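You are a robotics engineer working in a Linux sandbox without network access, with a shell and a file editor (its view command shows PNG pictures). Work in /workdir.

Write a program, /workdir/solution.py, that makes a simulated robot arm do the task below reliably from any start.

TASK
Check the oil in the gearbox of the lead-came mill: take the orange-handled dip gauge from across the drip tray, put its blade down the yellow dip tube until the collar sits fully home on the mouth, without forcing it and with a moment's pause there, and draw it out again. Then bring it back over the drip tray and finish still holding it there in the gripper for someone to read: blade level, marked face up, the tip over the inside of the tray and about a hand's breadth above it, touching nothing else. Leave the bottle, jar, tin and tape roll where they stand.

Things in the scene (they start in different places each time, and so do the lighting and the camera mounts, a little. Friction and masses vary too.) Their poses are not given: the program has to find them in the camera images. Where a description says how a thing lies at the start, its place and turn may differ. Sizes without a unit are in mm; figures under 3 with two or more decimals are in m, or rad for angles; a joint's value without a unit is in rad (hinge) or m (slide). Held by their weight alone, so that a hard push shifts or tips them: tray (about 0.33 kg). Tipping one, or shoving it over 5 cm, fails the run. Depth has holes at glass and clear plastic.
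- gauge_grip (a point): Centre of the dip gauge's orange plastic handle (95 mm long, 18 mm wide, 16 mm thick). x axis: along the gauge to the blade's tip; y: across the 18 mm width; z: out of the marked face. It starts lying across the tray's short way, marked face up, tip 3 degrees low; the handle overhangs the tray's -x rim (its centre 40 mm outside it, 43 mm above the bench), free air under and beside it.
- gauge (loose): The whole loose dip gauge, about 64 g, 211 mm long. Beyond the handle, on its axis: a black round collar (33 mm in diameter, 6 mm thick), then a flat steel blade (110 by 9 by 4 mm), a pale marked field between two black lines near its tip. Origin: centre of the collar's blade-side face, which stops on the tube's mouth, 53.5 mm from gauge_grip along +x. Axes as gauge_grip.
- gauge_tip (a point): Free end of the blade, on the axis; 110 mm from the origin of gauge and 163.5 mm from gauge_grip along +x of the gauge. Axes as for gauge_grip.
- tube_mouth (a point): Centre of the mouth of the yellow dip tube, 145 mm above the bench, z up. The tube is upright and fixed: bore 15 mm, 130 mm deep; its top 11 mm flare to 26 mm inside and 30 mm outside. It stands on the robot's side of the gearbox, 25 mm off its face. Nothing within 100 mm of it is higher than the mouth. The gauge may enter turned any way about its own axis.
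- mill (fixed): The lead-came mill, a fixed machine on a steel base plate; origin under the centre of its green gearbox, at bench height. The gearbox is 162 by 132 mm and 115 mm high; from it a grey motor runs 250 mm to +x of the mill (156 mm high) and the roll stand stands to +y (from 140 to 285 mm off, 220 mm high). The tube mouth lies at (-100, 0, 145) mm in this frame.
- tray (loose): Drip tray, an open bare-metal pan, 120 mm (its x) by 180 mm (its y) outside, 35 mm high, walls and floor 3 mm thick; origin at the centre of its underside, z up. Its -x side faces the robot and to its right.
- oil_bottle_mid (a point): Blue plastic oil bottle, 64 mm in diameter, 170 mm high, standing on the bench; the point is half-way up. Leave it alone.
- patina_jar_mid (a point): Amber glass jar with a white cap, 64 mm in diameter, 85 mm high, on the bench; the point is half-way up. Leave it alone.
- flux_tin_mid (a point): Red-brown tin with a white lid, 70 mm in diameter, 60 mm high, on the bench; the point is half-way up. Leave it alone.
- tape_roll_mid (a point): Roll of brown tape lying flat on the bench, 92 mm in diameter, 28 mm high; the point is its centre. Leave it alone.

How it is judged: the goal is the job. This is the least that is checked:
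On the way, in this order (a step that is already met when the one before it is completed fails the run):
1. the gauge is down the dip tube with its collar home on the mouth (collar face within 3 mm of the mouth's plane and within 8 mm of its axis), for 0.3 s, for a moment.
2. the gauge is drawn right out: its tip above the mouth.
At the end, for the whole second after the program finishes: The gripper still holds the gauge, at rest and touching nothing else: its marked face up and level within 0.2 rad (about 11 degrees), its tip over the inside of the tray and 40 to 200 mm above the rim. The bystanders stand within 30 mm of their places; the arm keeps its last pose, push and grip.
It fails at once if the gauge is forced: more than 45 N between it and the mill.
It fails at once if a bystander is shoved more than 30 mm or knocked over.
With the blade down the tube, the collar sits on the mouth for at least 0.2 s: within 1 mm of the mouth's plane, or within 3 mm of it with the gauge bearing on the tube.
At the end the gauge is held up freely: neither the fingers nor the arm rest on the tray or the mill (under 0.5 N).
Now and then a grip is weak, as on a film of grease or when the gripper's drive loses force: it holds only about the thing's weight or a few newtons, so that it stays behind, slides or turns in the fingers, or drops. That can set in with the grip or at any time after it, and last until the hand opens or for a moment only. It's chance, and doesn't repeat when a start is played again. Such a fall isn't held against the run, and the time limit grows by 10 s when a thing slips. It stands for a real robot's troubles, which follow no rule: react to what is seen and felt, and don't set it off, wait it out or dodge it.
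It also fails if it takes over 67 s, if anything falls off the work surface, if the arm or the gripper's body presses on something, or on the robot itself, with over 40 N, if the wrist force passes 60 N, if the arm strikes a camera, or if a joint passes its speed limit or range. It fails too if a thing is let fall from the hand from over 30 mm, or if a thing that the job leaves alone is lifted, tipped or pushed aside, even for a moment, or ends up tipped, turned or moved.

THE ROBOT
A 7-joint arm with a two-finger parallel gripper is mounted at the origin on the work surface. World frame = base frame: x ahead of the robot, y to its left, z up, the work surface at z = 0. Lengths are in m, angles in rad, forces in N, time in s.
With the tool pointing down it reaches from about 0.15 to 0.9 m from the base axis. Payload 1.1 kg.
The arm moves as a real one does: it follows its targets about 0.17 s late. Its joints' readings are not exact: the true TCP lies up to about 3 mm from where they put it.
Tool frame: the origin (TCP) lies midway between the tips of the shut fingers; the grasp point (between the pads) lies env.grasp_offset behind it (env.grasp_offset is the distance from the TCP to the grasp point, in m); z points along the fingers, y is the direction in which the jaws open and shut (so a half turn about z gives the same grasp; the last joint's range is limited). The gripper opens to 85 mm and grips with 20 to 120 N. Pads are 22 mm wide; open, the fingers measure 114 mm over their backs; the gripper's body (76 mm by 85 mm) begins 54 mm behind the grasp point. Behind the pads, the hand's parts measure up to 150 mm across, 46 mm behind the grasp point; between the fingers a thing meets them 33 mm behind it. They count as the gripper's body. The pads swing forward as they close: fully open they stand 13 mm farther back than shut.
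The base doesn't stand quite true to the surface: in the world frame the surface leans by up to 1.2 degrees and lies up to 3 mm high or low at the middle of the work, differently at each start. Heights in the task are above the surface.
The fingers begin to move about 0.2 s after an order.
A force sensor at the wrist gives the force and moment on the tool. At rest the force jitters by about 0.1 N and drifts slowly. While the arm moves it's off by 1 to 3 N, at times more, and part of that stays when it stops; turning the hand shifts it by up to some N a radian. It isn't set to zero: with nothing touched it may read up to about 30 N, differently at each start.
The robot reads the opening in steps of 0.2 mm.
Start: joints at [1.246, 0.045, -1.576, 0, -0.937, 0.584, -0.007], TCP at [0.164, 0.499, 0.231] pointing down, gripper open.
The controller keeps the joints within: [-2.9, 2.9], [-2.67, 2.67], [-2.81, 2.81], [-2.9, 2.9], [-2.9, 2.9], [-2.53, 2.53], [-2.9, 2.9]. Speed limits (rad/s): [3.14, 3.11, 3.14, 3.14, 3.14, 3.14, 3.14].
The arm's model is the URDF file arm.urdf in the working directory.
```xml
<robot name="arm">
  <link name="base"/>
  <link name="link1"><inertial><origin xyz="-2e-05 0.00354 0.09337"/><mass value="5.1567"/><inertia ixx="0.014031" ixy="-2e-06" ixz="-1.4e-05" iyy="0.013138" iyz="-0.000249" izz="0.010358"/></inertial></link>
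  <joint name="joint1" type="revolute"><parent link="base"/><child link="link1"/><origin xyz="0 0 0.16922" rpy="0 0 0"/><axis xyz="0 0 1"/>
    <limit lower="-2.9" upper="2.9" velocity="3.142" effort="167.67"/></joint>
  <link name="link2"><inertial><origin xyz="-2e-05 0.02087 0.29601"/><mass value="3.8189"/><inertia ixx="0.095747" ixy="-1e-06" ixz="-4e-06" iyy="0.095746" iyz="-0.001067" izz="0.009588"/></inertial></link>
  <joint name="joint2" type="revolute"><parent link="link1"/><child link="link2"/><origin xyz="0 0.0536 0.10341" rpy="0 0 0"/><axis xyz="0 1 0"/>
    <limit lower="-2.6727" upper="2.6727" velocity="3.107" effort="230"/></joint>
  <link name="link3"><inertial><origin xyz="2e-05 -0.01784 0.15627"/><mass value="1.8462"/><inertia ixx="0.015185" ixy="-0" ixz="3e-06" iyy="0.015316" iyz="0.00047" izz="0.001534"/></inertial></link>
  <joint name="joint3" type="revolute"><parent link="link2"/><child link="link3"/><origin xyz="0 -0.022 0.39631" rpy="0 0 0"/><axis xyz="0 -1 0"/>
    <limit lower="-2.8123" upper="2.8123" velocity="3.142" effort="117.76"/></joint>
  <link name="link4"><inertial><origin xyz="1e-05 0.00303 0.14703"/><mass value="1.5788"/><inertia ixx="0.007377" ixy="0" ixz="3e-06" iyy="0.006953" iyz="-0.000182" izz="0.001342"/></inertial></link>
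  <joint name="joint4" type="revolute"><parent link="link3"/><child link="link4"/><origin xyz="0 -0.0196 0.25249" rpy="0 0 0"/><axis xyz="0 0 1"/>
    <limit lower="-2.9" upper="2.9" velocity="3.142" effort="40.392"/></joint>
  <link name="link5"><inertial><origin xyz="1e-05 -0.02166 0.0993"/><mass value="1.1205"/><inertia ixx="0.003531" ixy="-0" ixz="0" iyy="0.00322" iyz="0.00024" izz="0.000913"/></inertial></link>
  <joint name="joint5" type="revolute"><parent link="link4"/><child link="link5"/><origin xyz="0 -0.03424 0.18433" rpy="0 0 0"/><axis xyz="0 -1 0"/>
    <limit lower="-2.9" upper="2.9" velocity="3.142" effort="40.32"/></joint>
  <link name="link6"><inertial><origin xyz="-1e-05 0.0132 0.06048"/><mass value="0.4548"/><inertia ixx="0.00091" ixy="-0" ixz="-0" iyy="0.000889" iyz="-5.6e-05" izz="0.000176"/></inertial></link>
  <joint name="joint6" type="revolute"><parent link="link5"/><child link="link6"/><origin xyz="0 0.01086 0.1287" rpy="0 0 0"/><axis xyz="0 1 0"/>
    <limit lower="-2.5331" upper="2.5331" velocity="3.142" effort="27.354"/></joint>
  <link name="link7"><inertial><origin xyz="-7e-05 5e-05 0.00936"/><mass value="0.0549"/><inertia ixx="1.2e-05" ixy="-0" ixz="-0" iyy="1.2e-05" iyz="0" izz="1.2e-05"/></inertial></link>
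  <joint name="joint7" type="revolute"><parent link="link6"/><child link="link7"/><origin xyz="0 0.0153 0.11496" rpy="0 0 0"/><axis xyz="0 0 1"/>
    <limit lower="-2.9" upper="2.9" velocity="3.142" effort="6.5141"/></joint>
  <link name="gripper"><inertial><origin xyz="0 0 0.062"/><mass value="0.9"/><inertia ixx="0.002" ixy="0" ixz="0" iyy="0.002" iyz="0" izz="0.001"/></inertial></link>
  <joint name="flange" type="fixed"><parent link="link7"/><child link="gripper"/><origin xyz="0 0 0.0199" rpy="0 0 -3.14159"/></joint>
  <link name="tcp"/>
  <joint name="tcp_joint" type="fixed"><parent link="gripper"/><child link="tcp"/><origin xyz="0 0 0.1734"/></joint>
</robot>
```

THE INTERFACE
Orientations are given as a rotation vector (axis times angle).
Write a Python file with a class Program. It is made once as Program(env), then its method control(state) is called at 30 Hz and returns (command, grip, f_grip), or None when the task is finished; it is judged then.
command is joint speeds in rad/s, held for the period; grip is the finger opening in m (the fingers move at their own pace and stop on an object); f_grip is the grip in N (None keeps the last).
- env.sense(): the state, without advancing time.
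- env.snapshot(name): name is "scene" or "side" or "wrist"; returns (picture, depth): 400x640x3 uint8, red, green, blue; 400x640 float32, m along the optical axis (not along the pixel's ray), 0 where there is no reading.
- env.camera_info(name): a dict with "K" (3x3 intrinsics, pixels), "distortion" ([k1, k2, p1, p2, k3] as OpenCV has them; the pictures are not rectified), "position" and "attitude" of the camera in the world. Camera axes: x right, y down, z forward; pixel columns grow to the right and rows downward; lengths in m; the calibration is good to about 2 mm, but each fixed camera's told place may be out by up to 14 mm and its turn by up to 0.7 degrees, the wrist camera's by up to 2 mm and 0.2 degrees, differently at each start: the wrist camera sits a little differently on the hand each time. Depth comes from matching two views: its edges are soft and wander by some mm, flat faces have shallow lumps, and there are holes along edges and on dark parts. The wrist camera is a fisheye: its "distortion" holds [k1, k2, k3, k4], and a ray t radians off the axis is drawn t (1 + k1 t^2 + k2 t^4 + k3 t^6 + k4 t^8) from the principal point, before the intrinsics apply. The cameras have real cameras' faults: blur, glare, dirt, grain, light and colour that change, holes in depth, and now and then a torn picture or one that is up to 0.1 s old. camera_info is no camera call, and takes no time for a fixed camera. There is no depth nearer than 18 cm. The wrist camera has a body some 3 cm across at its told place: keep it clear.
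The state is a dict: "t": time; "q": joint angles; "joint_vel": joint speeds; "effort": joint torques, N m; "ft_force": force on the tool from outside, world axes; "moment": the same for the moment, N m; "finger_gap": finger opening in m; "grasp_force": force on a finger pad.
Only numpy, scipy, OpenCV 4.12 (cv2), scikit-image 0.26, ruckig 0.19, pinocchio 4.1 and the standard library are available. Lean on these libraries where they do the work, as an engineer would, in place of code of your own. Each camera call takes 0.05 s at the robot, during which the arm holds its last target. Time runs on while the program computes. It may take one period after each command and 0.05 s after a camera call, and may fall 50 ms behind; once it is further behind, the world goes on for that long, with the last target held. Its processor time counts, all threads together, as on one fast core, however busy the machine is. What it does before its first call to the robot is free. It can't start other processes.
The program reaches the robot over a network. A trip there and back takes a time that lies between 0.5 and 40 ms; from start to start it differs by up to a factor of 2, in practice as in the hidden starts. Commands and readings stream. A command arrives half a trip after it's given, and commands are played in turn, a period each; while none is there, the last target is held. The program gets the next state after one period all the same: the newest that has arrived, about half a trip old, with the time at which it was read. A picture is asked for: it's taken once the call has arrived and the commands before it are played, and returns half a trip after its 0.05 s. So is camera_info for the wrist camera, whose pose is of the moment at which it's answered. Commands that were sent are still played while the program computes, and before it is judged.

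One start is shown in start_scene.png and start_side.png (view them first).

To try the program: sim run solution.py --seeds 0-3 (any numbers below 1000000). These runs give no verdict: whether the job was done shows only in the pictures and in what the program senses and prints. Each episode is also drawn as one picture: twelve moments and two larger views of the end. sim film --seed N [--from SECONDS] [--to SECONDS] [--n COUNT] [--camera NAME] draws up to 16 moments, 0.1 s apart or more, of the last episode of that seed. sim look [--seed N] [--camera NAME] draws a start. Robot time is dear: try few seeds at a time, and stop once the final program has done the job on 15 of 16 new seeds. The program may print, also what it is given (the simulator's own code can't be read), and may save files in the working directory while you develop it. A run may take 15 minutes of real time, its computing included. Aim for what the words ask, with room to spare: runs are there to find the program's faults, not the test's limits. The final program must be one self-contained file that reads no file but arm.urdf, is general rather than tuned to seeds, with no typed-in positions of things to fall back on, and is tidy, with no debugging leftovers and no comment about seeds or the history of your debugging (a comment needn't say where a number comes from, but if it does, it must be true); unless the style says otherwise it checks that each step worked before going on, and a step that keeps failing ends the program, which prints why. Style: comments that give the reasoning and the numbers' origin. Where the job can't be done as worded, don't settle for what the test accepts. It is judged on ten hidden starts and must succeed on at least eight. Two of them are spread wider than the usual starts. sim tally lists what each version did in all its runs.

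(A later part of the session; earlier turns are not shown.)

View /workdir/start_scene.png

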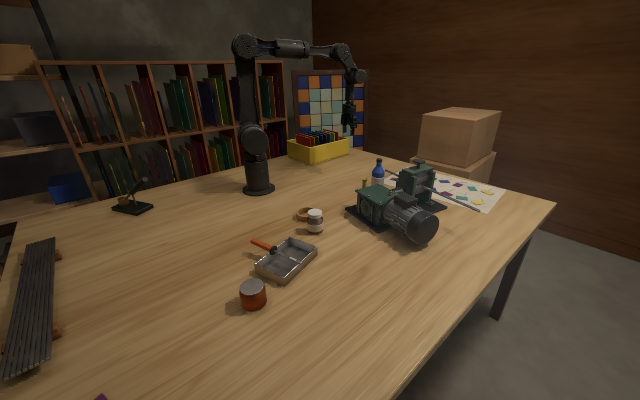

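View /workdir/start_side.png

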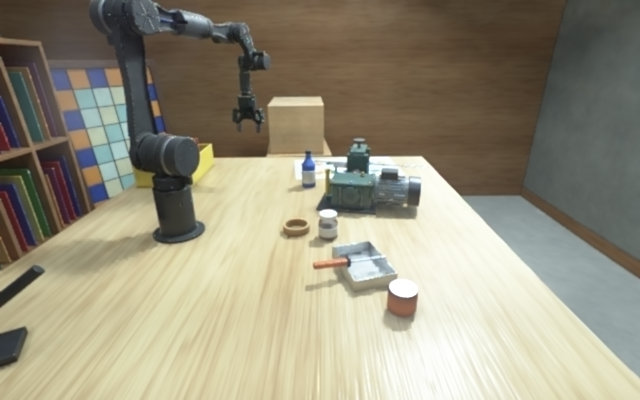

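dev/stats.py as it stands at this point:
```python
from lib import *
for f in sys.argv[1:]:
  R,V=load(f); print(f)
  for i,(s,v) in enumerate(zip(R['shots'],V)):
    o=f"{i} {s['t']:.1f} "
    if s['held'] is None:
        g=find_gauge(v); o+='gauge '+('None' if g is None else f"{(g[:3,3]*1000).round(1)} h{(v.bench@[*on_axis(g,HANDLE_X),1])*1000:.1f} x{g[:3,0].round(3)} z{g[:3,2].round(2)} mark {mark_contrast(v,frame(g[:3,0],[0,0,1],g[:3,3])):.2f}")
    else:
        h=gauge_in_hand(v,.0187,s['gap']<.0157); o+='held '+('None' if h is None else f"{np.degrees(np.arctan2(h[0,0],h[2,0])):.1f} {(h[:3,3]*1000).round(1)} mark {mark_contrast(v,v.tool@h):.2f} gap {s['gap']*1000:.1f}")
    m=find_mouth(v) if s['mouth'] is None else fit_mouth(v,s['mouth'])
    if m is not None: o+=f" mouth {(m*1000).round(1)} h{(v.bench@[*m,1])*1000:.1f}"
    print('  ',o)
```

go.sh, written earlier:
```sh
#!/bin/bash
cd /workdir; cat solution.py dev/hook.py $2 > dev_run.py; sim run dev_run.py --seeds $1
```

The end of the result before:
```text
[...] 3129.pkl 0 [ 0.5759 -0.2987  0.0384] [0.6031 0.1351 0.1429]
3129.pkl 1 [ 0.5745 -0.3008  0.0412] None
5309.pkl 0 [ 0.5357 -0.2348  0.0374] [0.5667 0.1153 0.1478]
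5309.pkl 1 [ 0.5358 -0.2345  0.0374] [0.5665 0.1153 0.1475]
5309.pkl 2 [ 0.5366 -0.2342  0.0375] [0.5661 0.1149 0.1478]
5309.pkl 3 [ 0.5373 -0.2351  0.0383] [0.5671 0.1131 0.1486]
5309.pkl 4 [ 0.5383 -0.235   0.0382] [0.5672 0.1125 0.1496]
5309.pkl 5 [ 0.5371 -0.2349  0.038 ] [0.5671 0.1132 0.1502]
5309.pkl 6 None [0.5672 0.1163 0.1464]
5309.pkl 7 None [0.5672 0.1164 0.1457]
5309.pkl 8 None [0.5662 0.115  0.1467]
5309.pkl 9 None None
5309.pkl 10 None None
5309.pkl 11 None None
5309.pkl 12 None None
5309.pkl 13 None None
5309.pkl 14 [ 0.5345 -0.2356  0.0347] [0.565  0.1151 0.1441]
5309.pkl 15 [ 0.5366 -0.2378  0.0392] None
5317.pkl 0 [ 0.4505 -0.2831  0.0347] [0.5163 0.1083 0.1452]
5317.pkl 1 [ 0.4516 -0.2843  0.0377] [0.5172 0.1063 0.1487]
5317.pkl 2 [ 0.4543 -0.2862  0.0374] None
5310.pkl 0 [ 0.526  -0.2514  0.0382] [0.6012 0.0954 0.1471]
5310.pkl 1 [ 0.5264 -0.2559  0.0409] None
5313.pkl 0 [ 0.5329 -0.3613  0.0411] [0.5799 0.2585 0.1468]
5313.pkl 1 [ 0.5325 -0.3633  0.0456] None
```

```bash
cd /workdir; cat > dev/fault.py <<'E'

_Q = Program
class Program(_Q):
    def __init__(s, env):
        import json
        specs=json.load(open('dev/faults.json'))
        for i,sp in enumerate(specs):
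            try: os.close(os.open(f'dev/lock_{i}',os.O_CREAT|os.O_EXCL)); break
            except FileExistsError: pass
        s._sp=sp; s._t0=None; s._done=False; print('FAULT',sp); super().__init__(env)
    def _arm(s,n):
        if s._t0 is None and s._sp[0]==n: s._t0=s.state['t']+s._sp[1]
    def choose_side(s):
        r=super().choose_side(); s._arm('out'); return r
    def lower(s):
        s._arm('lower'); return (yield from super().lower())
    def present(s):
        s._arm('back'); return (yield from super().present())
    def control(s, st):
        r=super().control(st)
        if r is None or s._t0 is None or s._done or st['t']<s._t0: return r
        if st['t']>s._t0+s._sp[3] or s.grip>0.01: s._done=True; return r
        return r[0],s._sp[2],r[2]
E
cat > dev/gof.sh <<'E'
#!/bin/bash
cd /workdir; rm -f dev/lock_*; echo "$2" > dev/faults.json; dev/go.sh $1 dev/fault.py
E
chmod +x dev/gof.sh; time dev/gof.sh 6-9 '[["out",1.1,0.03,0.3],["out",1.3,0.0179,99],["lower",3,0.03,0.3],["back",1.6,0.03,0.3]]'
```

```text
seed 6: stopped at 67.00 s: out of time (67.0 s, 1.58 s of it while the program computed)
  peaks (forces smoothed over 0.04 s; joint_speed as a share of its limit): {'wrist_N': 7.34, 'joint_speed': 0.55}
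  printed:
    FAULT ['back', 1.6, 0.03, 0.3]
      9.7 s  gauge gripped
     24.1 s  collar home, -1.0 mm from where it was expected
     26.4 s  gauge drawn out
     28.5 s  the grip has gone weak
     37.0 s  gauge gripped
     38.2 s  the marked face is turned away: the gauge will be gripped afresh in the tube
     54.3 s  collar home, -1.8 mm from where it was expected
     63.9 s  gauge gripped
     65.3 s  collar home, -2.8 mm from where it was expected
seed 7: ran (39.76 s, 1.57 s of it while the program computed)
  peaks (forces smoothed over 0.04 s; joint_speed as a share of its limit): {'wrist_N': 6.6, 'joint_speed': 0.57}
  printed:
    FAULT ['out', 1.3, 0.0179, 99]
     10.3 s  gauge gripped
     13.3 s  the grip has gone weak
     25.3 s  collar home, -1.1 mm from where it was expected
     30.4 s  gauge gripped
     31.7 s  collar home, -0.6 mm from where it was expected
     34.0 s  gauge drawn out
     38.5 s  held to be read: 0.2 degrees off level, tip 100 mm above the rim and 1 mm from the tray's middle
    dev/data/run_1799216715_10252.pkl
seed 8: stopped at 67.00 s: out of time (67.0 s, 1.37 s of it while the program computed)
  peaks (forces smoothed over 0.04 s; joint_speed as a share of its limit): {'wrist_N': 6.85, 'joint_speed': 0.55}
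  printed:
    FAULT ['out', 1.1, 0.03, 0.3]
      9.7 s  gauge gripped
     12.5 s  the grip has gone weak
     21.5 s  gauge gripped
     22.8 s  the marked face is turned away: the gauge will be gripped afresh in the tube
     26.6 s  the gauge has moved in the fingers
     36.9 s  collar home, 2.5 mm from where it was expected
     44.6 s  a straight move would leave the arm's range
     53.3 s  a straight move would leave the arm's range
     59.1 s  gauge gripped
     60.6 s  collar home, -0.7 mm from where it was expected
     63.5 s  the blade isn't to be seen in the fingers
seed 9: ran (34.44 s, 1.68 s of it while the program computed)
  peaks (forces smoothed over 0.04 s; joint_speed as a share of its limit): {'wrist_N': 6.03, 'joint_speed': 0.55}
  printed:
    FAULT ['lower', 3, 0.03, 0.3]
     10.2 s  gauge gripped
     19.2 s  the grip has gone weak
     19.7 s  the gauge has left the fingers
     25.4 s  gauge gripped
     26.7 s  collar home, -1.1 mm from where it was expected
     29.0 s  gauge drawn out
     33.1 s  held to be read: 0.2 degrees off level, tip 100 mm above the rim and 1 mm from the tray's middle
    dev/data/run_1799216716_10257.pkl
seed 6 drawn, picture: /workdir/pics/film_12_6.png
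seed 7 drawn, picture: /workdir/pics/film_12_7.png
seed 8 drawn, picture: /workdir/pics/film_12_8.png
seed 9 drawn, picture: /workdir/pics/film_12_9.png
4 run

real	2m4.850s
user	0m0.054s
sys	0m0.059s
```

View /workdir/pics/film_12_8.png

```bash
cd /workdir; sim film --seed 8 --from 17 --to 64 --n 16 --camera wrist; sim film --seed 6 --from 28 --to 66 --n 16 --camera wrist; python dev/stats.py dev/data/run_17992167*
```

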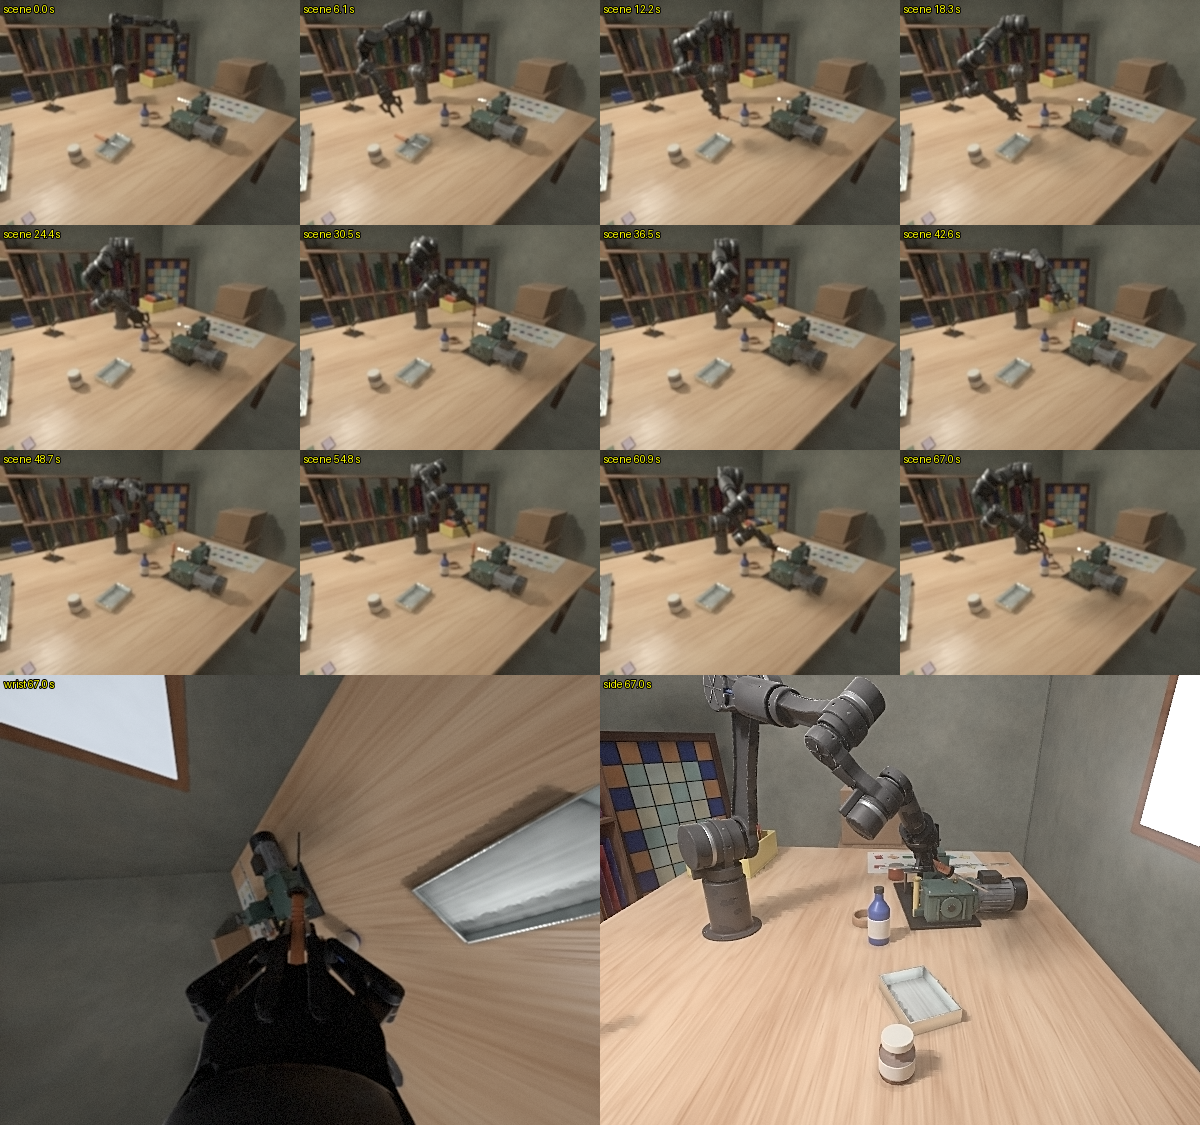

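```text
picture: /workdir/pics/part_0_8.png
picture: /workdir/pics/part_1_6.png
dev/data/run_1799216715_10252.pkl
   0 1.1 gauge None mouth [514.4 163.4 149.8] h145.9
   1 3.2 gauge [ 482.7 -290.8   37. ] h44.0 x[ 0.765  0.643 -0.04 ] z[-0.64  0.76 -0.01] mark 0.32 mouth [515.7 164.5 149.4] h144.4
   2 4.9 gauge [ 485.1 -291.1   37.7] h43.8 x[ 0.763  0.645 -0.042] z[ 0.64 -0.76 -0.03] mark 0.50 mouth [517.8 164.8 154.2] h147.4
   3 7.6 gauge [ 479.7 -296.6   40.8] h45.1 x[ 0.77   0.637 -0.031] z[0.   0.05 1.  ] mark 0.51 mouth [516.9 161.9 151.8] h145.4
   4 11.5 held 49.8 [43.6 -0.4 19. ] mark 0.69 gap 16.7 mouth [517.6 163.5 149.6] h142.7
   5 13.8 held 50.3 [44.4 -0.4 20.1] mark 0.63 gap 18.0
   6 15.5 held 50.1 [45.  -0.5 20.2] mark 0.57 gap 18.0 mouth [513.  163.9 147.8] h141.0
   7 16.4 held 50.0 [45.4 -0.3 20.4] mark 0.58 gap 18.0 mouth [513.5 163.4 147.4] h140.6
   8 27.7 gauge [514.5 162.8 146.9] h198.2 x[-0.     0.016 -1.   ] z[0.72 0.7  0.01] mark 0.01 mouth [512.3 164.8 153. ] h150.8
   9 34.0 held 50.2 [41.3 -0.9 15.5] mark 0.67 gap 16.7 mouth [513.5 163.5 147.4] h140.6
   10 37.9 held 50.2 [41.1 -0.9 15.6] mark 0.62 gap 16.7 mouth [517.1 161.9 151.1] h144.3
   11 38.5 held 50.0 [40.8 -0.8 15.1] mark 0.60 gap 16.7 mouth [516.4 161.8 153.2] h146.4
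dev/data/run_1799216716_10257.pkl
   0 1.0 gauge None mouth [594.5  73.6 140. ] h144.6
   1 3.1 gauge [ 512.8 -365.5   42.1] h44.1 x[ 0.732  0.679 -0.063] z[0.08 0.01 1.  ] mark 0.31 mouth [597.2  73.4 142.5] h144.4
   2 4.8 gauge [ 513.7 -365.7   43.2] h43.7 x[ 0.732  0.677 -0.068] z[ 0.68 -0.73 -0.01] mark 0.46 mouth [597.8  70.8 145.9] h146.3
   3 7.5 gauge [ 514.  -366.8   45.7] h44.6 x[ 0.729  0.682 -0.058] z[0.05 0.03 1.  ] mark 0.40 mouth [599.   72.6 144.5] h142.9
   4 11.4 held 49.9 [40.4  0.3 16.6] mark 0.62 gap 16.7 mouth [599.3  70.3 146.5] h147.0
   5 14.4 held 49.9 [39.4  0.2 15.5] mark 0.63 gap 16.7 mouth [593.5  75.2 140.5] h140.9
   6 15.4 held 50.0 [39.4  0.3 15.7] mark 0.62 gap 16.7 mouth [593.4  74.6 139.7] h140.1
   7 22.7 gauge [592.4  72.4 138.7] h197.7 x[-0.023 -0.002 -1.   ] z[ 0.48  0.87 -0.01] mark 0.01 mouth [590.9  73.9 144.9] h150.3
   8 29.0 held 50.5 [40.8  0.5 14. ] mark 0.64 gap 16.7 mouth [593.6  74.8 139.8] h140.2
   9 32.5 held 50.3 [41.6  0.5 14.7] mark 0.63 gap 16.7 mouth [600.2  71.3 146. ] h146.5
   10 33.1 held 50.6 [40.5  0.5 14.4] mark 0.63 gap 16.7 mouth [599.3  69.8 148.6] h149.1
```

View /workdir/pics/part_0_8.png

View /workdir/pics/part_1_6.png

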